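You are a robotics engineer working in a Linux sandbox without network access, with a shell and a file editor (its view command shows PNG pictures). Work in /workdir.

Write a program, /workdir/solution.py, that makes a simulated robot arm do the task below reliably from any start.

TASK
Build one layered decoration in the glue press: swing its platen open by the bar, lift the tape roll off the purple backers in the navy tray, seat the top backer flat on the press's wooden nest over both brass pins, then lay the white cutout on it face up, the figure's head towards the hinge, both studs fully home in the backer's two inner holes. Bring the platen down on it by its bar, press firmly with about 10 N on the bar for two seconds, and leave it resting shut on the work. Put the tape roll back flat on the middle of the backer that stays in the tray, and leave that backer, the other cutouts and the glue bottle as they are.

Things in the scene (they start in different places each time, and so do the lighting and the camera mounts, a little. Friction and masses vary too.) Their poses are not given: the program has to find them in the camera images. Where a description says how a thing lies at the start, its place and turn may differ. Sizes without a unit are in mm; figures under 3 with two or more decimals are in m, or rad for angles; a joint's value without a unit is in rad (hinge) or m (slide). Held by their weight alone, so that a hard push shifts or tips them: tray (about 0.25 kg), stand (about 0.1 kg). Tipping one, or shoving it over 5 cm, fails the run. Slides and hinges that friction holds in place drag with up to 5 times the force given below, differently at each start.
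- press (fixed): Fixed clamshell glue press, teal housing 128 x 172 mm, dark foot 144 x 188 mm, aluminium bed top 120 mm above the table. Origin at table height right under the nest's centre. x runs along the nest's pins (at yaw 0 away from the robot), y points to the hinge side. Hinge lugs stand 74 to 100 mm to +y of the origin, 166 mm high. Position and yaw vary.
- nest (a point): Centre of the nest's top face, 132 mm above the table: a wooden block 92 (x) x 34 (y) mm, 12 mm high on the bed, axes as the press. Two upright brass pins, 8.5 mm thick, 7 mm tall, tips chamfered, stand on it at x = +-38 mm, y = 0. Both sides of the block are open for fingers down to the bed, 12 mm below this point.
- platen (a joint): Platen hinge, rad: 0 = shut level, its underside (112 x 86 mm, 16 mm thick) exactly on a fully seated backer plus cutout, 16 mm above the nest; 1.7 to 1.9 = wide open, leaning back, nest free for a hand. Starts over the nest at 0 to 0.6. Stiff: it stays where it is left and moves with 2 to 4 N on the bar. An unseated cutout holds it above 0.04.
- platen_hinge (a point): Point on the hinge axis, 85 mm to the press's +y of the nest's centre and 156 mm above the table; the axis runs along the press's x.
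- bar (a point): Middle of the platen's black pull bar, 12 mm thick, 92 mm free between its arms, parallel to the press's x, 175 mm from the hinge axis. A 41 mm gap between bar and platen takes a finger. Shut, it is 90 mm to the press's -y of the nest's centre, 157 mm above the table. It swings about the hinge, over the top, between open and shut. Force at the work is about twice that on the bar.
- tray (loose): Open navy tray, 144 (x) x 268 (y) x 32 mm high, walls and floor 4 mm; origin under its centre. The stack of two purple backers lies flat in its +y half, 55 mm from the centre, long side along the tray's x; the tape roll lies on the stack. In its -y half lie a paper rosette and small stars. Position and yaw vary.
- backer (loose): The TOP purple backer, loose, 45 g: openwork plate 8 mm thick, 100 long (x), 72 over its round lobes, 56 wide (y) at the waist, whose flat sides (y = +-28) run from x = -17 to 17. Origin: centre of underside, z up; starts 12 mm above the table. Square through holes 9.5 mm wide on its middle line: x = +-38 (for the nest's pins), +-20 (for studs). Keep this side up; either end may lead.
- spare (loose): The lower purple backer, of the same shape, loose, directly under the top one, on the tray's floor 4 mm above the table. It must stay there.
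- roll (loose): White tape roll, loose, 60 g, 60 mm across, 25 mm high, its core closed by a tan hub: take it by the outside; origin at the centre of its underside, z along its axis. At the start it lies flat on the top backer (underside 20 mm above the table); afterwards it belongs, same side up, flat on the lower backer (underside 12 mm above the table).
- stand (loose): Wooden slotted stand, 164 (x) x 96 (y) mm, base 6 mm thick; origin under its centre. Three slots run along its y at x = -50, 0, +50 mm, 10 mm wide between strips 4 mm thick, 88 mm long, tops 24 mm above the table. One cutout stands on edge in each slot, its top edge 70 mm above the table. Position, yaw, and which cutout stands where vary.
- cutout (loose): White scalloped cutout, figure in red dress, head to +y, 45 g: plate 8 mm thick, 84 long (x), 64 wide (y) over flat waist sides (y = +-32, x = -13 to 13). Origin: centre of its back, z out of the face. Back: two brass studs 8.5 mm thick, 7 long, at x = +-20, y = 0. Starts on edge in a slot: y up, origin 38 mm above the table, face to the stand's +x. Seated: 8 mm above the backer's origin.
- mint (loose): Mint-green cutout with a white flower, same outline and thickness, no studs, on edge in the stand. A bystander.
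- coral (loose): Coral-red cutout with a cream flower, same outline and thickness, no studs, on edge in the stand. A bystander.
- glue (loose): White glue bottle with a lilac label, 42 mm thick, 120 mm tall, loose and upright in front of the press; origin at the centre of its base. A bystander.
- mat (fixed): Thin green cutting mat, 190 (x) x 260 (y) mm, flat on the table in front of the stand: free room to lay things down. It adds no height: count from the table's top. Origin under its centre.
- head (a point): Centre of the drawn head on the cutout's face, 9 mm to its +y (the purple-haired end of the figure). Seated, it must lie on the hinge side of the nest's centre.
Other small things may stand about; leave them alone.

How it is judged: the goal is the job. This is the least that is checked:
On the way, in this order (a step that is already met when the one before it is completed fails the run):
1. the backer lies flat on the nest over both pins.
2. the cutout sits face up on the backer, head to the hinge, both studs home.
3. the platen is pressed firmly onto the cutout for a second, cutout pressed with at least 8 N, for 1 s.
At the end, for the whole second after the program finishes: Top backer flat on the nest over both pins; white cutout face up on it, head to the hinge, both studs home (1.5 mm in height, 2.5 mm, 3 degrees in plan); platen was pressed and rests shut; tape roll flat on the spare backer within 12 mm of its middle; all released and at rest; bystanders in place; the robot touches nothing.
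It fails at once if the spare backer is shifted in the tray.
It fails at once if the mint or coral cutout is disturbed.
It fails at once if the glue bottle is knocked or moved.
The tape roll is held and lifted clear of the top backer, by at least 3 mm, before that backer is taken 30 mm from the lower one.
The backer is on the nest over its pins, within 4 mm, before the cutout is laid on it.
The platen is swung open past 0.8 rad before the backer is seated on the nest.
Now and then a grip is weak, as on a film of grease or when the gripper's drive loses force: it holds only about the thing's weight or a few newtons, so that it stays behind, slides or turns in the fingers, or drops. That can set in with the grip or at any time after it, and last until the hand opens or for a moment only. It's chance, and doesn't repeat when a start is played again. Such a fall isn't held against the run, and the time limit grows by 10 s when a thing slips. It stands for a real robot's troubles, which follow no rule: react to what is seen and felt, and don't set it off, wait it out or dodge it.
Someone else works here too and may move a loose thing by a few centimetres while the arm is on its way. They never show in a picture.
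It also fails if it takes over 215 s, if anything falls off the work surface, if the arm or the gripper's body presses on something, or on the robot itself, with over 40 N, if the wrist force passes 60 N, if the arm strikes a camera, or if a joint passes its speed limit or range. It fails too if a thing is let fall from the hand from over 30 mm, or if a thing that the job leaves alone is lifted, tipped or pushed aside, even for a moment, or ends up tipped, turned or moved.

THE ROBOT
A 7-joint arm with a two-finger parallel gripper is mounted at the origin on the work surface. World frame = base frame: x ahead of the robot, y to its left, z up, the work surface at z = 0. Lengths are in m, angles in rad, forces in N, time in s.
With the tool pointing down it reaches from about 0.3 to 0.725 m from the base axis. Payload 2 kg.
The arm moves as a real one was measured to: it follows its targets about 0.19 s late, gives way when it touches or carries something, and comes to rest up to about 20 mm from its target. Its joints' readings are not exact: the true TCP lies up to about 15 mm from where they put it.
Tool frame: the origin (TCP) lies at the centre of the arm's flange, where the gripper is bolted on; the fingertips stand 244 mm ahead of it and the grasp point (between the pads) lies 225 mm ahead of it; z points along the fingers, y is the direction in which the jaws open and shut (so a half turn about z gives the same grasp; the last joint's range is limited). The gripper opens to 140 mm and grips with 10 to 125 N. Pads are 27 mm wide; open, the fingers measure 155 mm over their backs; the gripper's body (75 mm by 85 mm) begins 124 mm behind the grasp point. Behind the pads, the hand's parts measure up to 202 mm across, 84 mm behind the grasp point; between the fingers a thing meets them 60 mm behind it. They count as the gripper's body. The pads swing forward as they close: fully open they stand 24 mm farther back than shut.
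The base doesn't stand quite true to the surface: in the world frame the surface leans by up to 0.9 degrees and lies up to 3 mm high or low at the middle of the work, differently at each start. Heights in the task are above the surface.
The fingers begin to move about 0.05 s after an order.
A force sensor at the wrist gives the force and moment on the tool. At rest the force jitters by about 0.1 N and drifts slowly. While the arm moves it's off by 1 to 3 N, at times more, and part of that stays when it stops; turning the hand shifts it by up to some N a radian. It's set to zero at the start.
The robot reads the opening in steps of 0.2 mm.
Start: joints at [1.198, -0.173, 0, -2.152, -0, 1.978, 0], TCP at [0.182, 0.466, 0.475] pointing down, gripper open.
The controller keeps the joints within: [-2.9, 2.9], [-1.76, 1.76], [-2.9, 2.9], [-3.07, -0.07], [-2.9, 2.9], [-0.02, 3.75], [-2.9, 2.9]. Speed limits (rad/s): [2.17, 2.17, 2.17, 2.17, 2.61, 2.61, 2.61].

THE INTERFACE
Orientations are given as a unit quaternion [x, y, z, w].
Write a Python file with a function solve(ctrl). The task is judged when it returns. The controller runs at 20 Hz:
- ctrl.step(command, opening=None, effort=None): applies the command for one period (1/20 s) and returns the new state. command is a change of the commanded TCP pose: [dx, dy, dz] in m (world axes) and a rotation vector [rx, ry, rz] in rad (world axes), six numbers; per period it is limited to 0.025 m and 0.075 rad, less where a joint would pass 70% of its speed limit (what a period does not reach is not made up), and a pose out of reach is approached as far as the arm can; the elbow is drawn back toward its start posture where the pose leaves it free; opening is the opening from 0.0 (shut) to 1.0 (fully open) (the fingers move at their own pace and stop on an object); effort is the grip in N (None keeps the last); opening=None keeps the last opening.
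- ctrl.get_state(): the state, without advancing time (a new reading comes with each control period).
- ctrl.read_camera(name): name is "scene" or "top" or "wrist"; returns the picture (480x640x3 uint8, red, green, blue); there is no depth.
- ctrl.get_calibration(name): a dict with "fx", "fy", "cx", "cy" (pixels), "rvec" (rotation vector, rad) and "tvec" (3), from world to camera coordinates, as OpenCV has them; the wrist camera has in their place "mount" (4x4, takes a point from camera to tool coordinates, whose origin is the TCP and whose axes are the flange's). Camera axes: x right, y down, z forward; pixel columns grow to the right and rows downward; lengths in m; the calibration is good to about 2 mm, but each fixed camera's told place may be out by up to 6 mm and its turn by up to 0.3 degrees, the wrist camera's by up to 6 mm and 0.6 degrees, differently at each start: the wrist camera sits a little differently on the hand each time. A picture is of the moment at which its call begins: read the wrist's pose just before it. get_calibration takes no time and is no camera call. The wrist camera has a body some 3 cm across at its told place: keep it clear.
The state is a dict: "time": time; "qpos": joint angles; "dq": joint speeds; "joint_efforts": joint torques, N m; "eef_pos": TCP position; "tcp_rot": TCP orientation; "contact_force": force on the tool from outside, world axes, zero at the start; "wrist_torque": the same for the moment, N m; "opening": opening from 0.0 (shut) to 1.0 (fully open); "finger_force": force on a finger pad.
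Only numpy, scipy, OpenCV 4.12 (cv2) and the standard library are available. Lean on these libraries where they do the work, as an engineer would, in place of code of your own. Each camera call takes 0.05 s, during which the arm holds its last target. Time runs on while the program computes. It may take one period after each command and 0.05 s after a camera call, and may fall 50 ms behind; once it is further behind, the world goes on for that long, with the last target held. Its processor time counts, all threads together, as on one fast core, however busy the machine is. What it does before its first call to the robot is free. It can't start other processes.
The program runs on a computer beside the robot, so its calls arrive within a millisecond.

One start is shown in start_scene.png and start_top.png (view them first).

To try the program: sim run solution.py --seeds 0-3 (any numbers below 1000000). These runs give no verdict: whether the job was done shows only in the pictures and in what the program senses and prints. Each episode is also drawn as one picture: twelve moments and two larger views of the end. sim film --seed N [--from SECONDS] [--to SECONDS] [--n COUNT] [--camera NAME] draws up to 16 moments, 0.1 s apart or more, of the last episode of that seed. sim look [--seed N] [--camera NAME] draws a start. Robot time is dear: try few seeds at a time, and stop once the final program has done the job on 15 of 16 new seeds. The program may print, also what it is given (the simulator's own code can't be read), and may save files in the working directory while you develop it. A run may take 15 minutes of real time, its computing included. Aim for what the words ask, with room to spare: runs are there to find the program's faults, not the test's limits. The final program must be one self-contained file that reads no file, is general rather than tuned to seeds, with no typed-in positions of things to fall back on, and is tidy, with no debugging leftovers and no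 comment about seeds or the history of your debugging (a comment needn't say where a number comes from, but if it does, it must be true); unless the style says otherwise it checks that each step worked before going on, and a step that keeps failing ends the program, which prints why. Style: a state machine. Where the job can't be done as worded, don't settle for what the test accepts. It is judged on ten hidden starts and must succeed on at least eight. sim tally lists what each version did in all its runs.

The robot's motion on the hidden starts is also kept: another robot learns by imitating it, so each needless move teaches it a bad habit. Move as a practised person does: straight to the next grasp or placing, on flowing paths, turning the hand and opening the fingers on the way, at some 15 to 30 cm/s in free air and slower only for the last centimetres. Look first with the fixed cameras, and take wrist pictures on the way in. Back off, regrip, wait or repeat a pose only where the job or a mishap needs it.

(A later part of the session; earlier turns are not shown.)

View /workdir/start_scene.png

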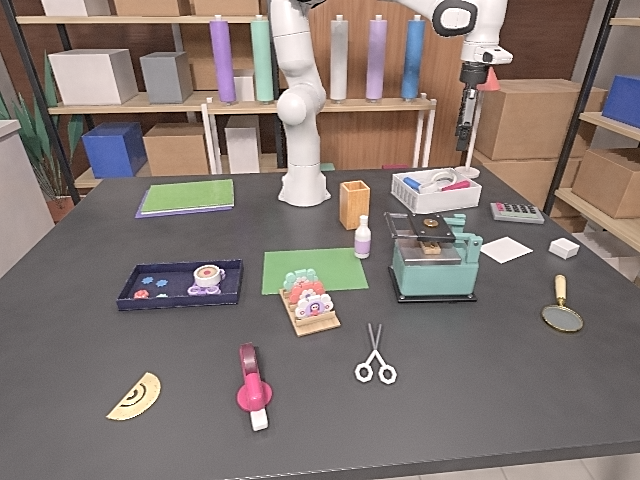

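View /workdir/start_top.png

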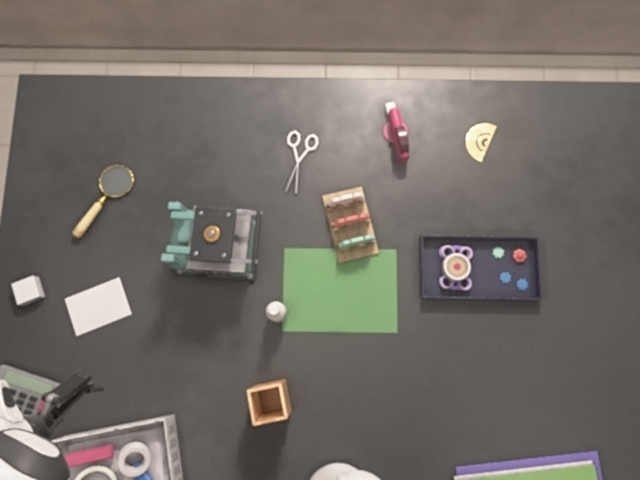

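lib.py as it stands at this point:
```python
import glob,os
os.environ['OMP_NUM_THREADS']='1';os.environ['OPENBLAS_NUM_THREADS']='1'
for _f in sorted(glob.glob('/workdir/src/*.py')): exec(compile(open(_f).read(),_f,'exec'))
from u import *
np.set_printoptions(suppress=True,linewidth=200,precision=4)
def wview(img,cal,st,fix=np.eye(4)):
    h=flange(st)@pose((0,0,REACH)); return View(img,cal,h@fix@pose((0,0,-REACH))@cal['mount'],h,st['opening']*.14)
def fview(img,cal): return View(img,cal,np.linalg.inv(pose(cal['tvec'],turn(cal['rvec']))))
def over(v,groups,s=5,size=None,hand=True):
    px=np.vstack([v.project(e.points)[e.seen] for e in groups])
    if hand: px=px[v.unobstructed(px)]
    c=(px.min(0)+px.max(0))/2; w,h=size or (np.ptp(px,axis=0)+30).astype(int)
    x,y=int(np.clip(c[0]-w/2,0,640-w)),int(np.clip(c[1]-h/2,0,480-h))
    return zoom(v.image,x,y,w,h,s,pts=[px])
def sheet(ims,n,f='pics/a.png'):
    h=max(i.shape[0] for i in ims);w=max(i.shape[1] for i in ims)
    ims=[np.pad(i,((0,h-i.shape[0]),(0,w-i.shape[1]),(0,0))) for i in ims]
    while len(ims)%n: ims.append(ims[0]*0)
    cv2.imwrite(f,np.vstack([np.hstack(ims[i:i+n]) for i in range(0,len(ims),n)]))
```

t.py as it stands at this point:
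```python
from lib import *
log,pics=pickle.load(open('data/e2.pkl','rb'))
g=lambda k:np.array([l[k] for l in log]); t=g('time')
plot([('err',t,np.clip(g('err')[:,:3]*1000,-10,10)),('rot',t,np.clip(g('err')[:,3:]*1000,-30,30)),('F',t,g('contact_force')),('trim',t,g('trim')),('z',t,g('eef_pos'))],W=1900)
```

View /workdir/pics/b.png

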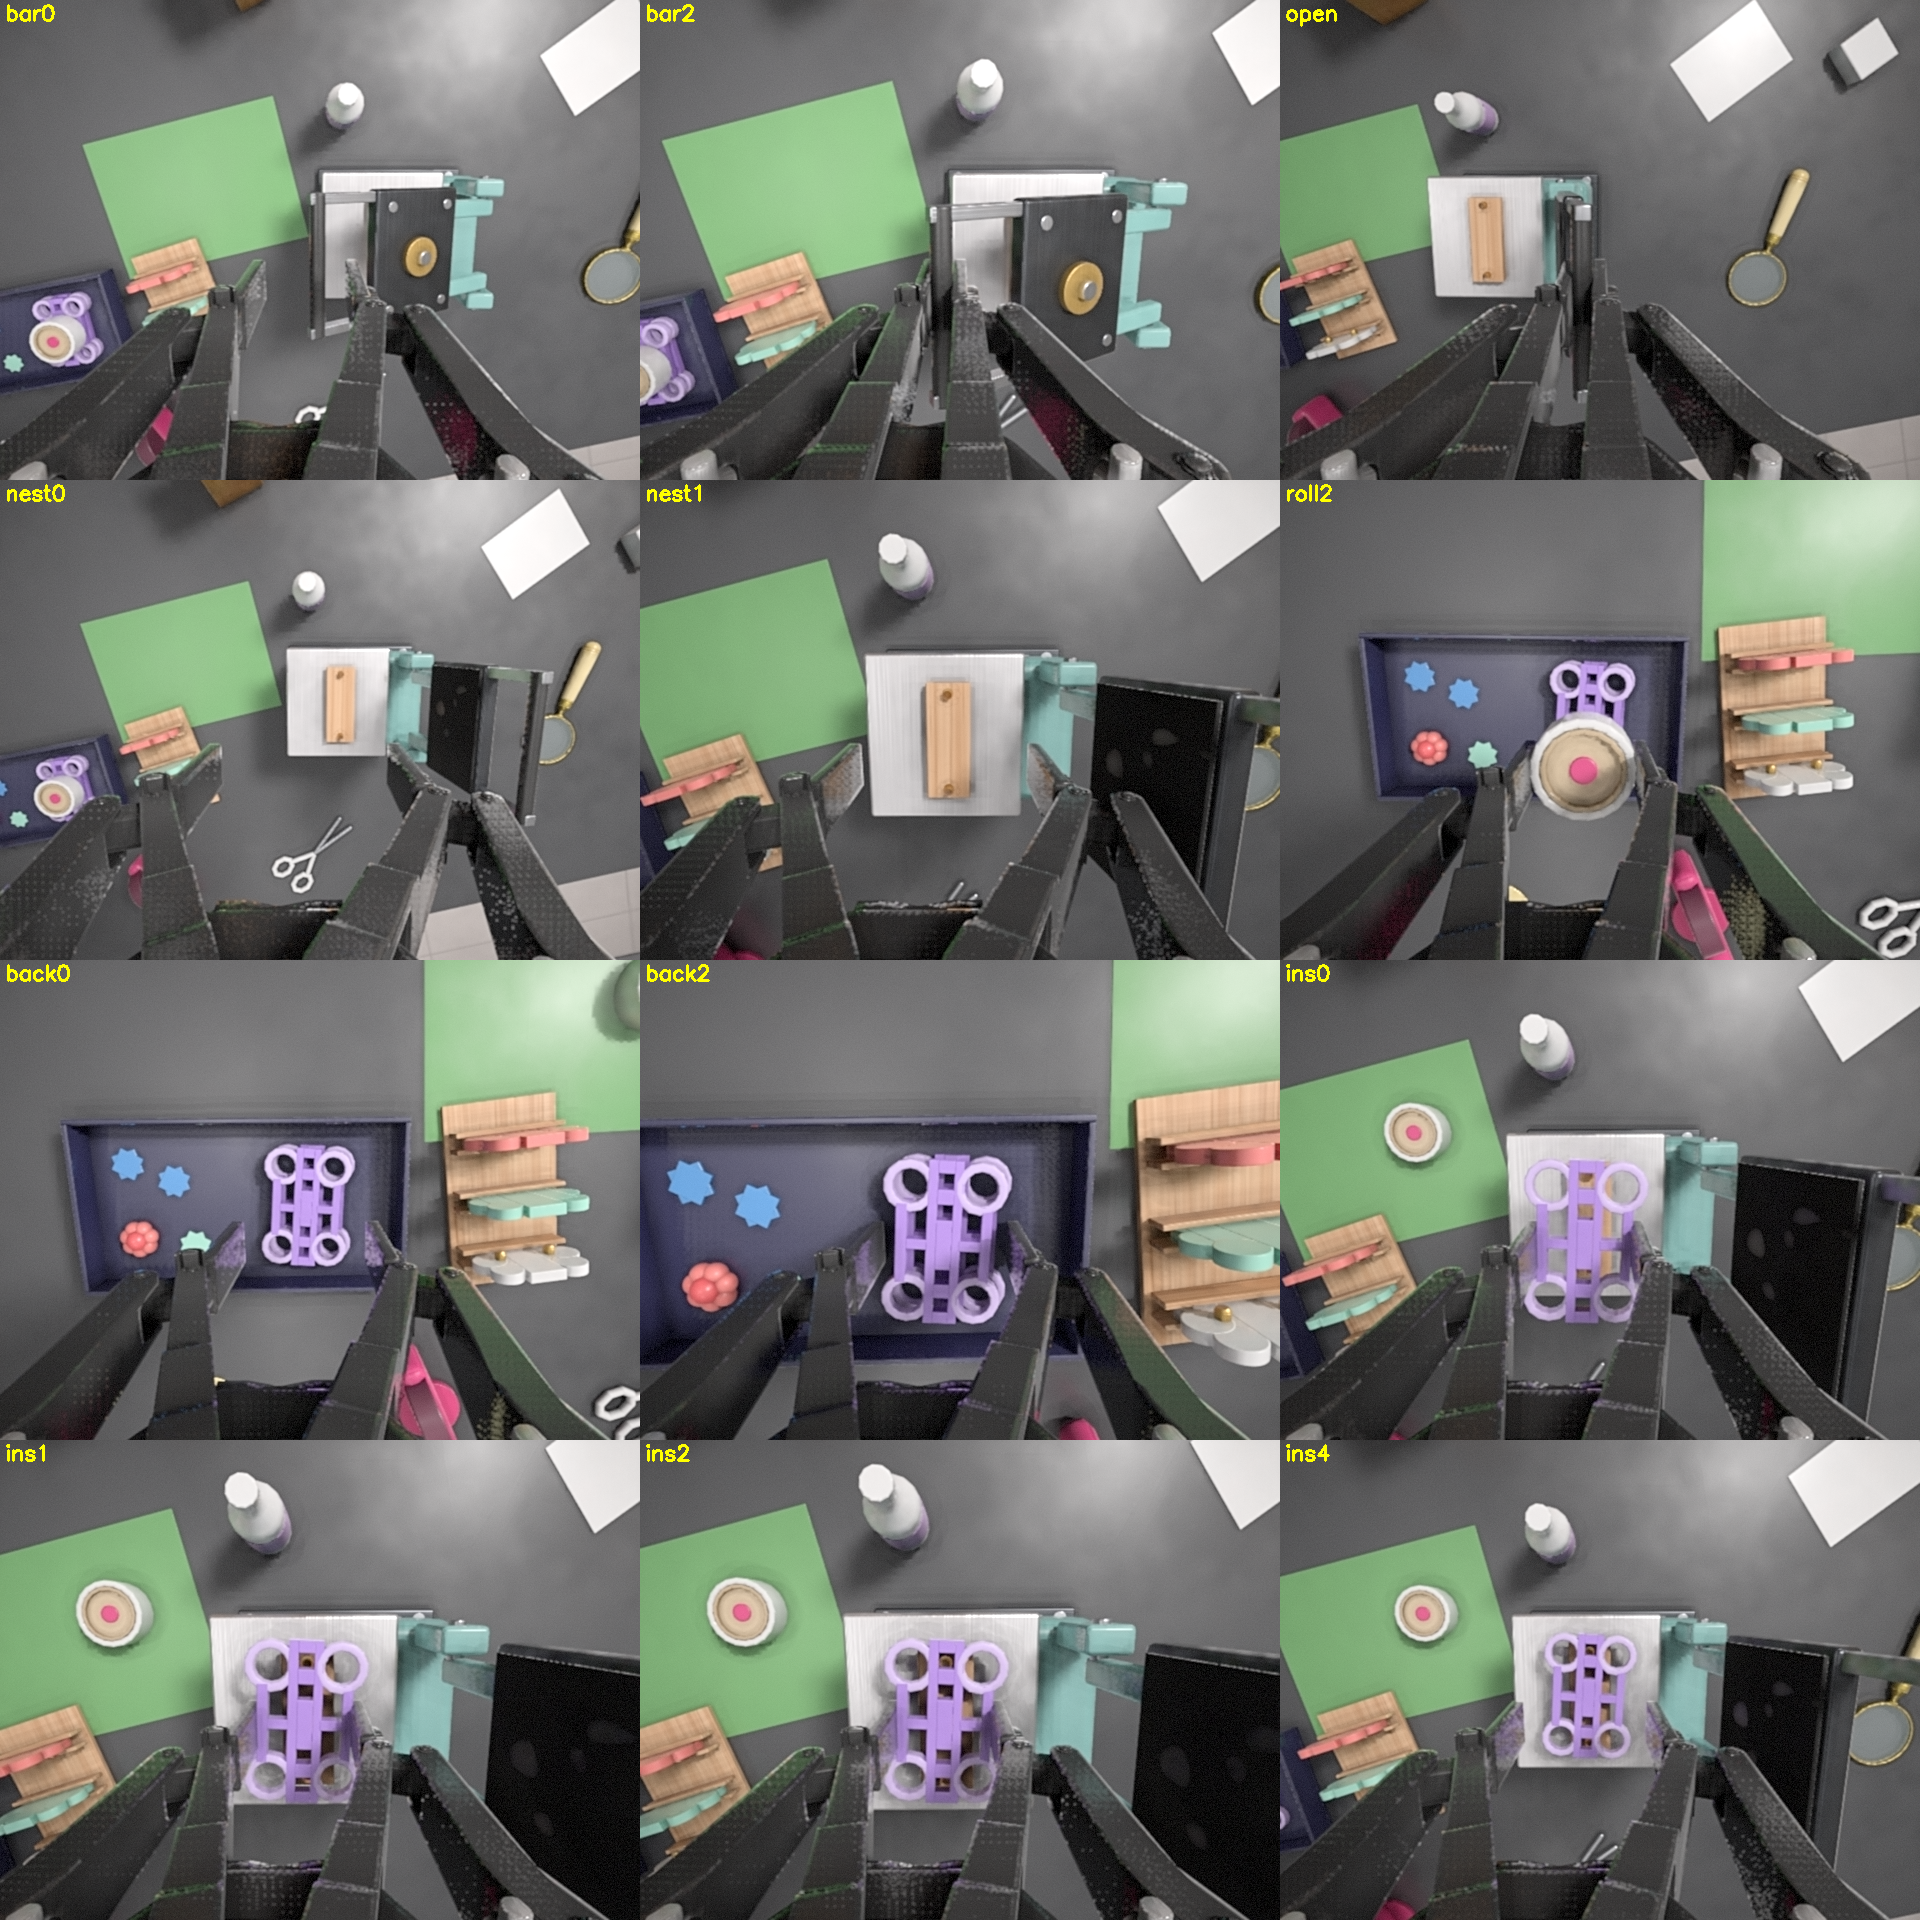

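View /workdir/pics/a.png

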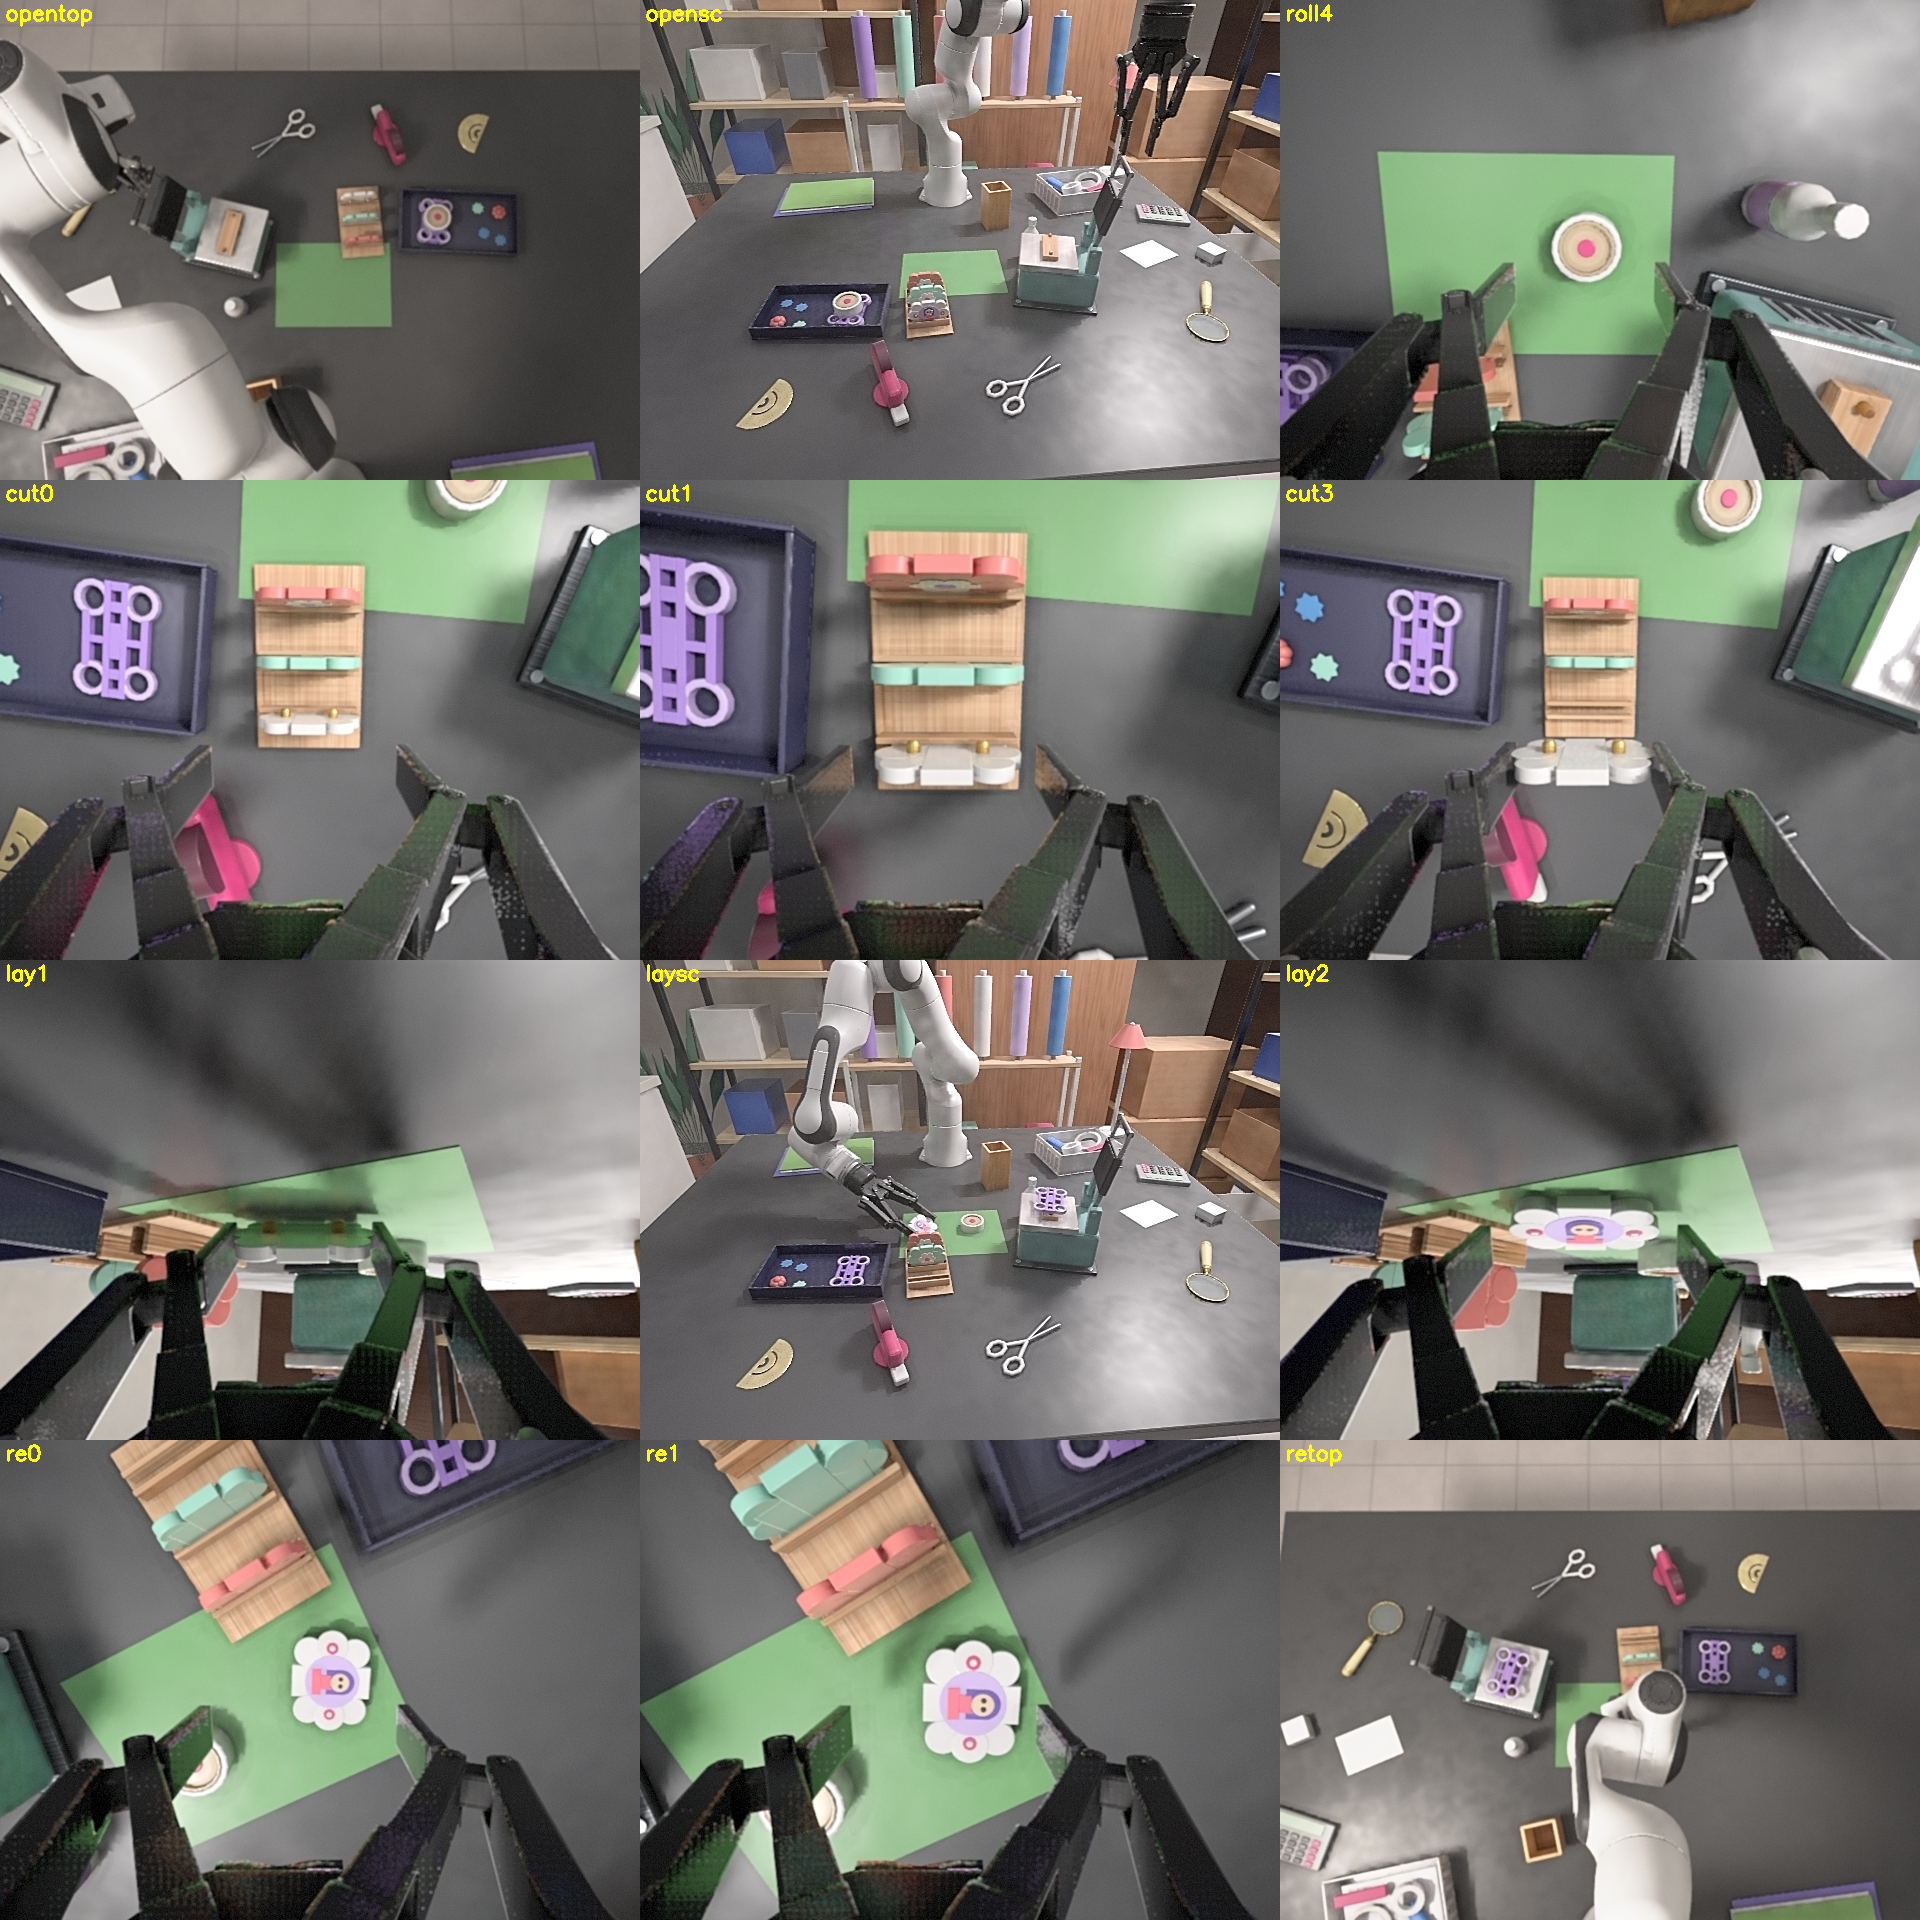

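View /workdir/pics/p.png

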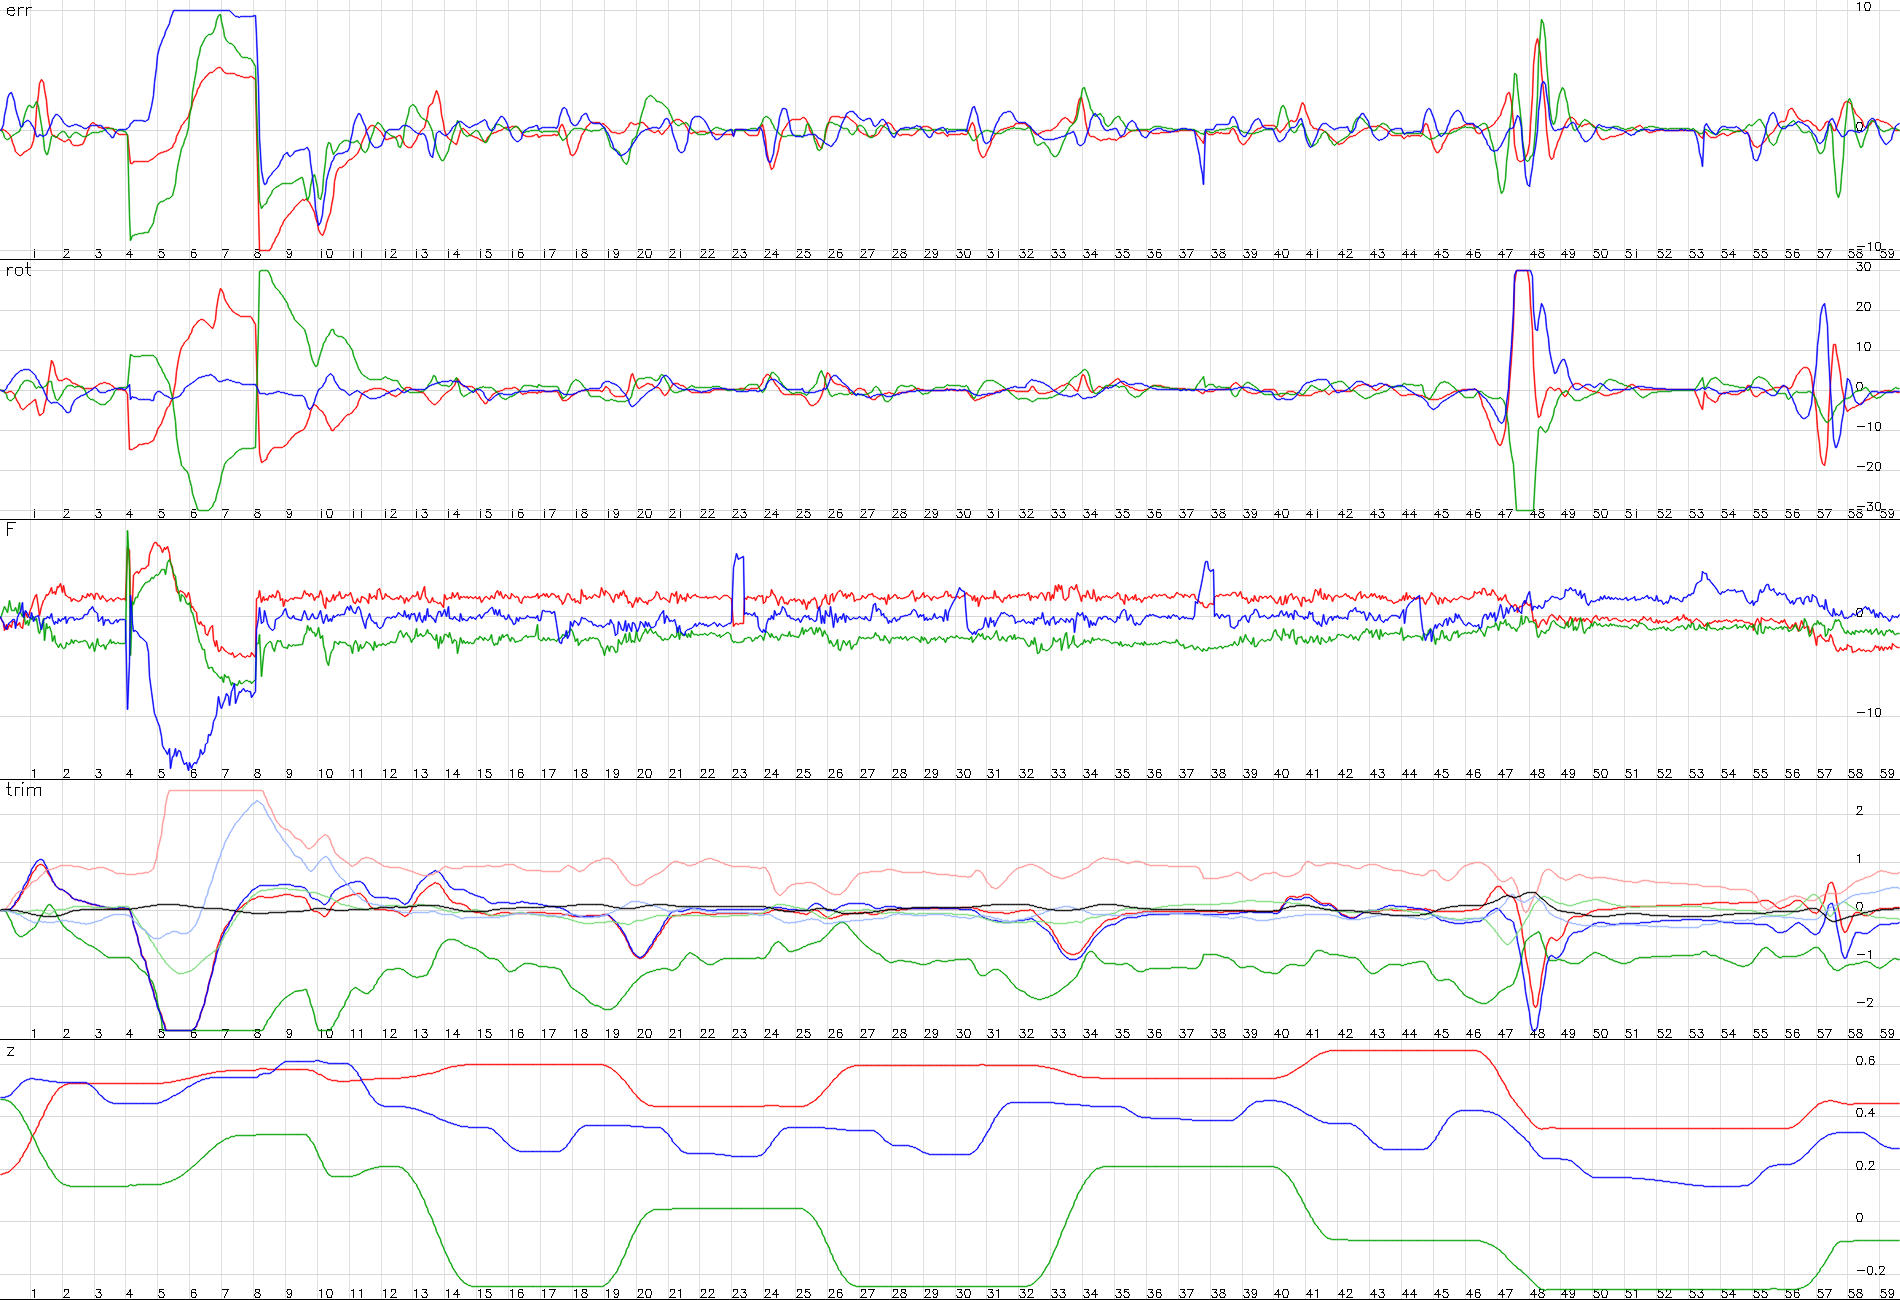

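```bash
cd /workdir; cat >> lib.py <<'E'
FIX0=np.linalg.inv(pose([.0033,-.00134,-.0027],turn([-.0077,-.0006,-.0011])))
def views(f,fix=FIX0):
    log,pics=pickle.load(open(f,'rb'))
    return {p['name']:(wview(p['img'],p['cal'],p['st'],fix) if p.get('cam','wrist')=='wrist' else fview(p['img'],p['cal'])) for p in pics}
def rectv(v,F,a,b,s=8,grid=10):
    X,Y=np.meshgrid(np.arange(-a,a,1/s),np.arange(b,-b,-1/s)); P=apply(F,np.stack([X,Y,0*X],-1)/1000)
    o=cv2.remap(v.image,v.project(P).astype('f4'),None,cv2.INTER_CUBIC)[:,:,::-1].copy()
    for x in range(-(a//grid)*grid,a,grid):
        cv2.putText(o,str(x),(int((x+a)*s),12),0,.4,(0,0,255))
        for y in range(-(b//grid)*grid,b,grid):
            cv2.drawMarker(o,(int((x+a)*s),int((b-y)*s)),(0,0,255),0,7); cv2.putText(o,str(y),(0,int((b-y)*s)),0,.4,(0,0,255))
    return o
E
cat > t.py <<'E'
from lib import *
V=views('data/e2.pkl')
c=V['re1'].point_at(np.array([970-640,1702-1440.]),.015);print(c)
PR=flat_pose(.546,.2107,0,-.26)
sheet([rectv(V['back2'],flat_pose(.595,-.2445,.02,-.07),60,45),rectv(V['ins2'],PR@pose((0,0,.15)),60,45),rectv(V['re1'],flat_pose(*c,2.67)@pose((0,0,0),turn((.244,0,0))),60,45),rectv(V['nest1'],PR@pose((0,0,.132)),60,45),rectv(V['roll0'],flat_pose(.598,-.2465,.045,0),60,45),rectv(V['cut1'],flat_pose(.652,-.069,.07,.07),60,45)],2)
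sheet([rectv(V['nest1'],PR@pose((0,0.03,.12)),90,110,5),rectv(V['bar1'],PR@pose((0,0.03,.166)),90,110,5),rectv(V['bar0'],PR@pose((0,0.085,.156),turn((-.37,0,0)))@pose((0,-.09,.008)),90,110,5),zoom(V['bar1'].image,260,150,300,270,3)],2,'pics/b.png')
E
python3 t.py
```

View /workdir/pics/a.png

View /workdir/pics/b.png

```text
[ 0.4469 -0.0869  0.015 ]
```

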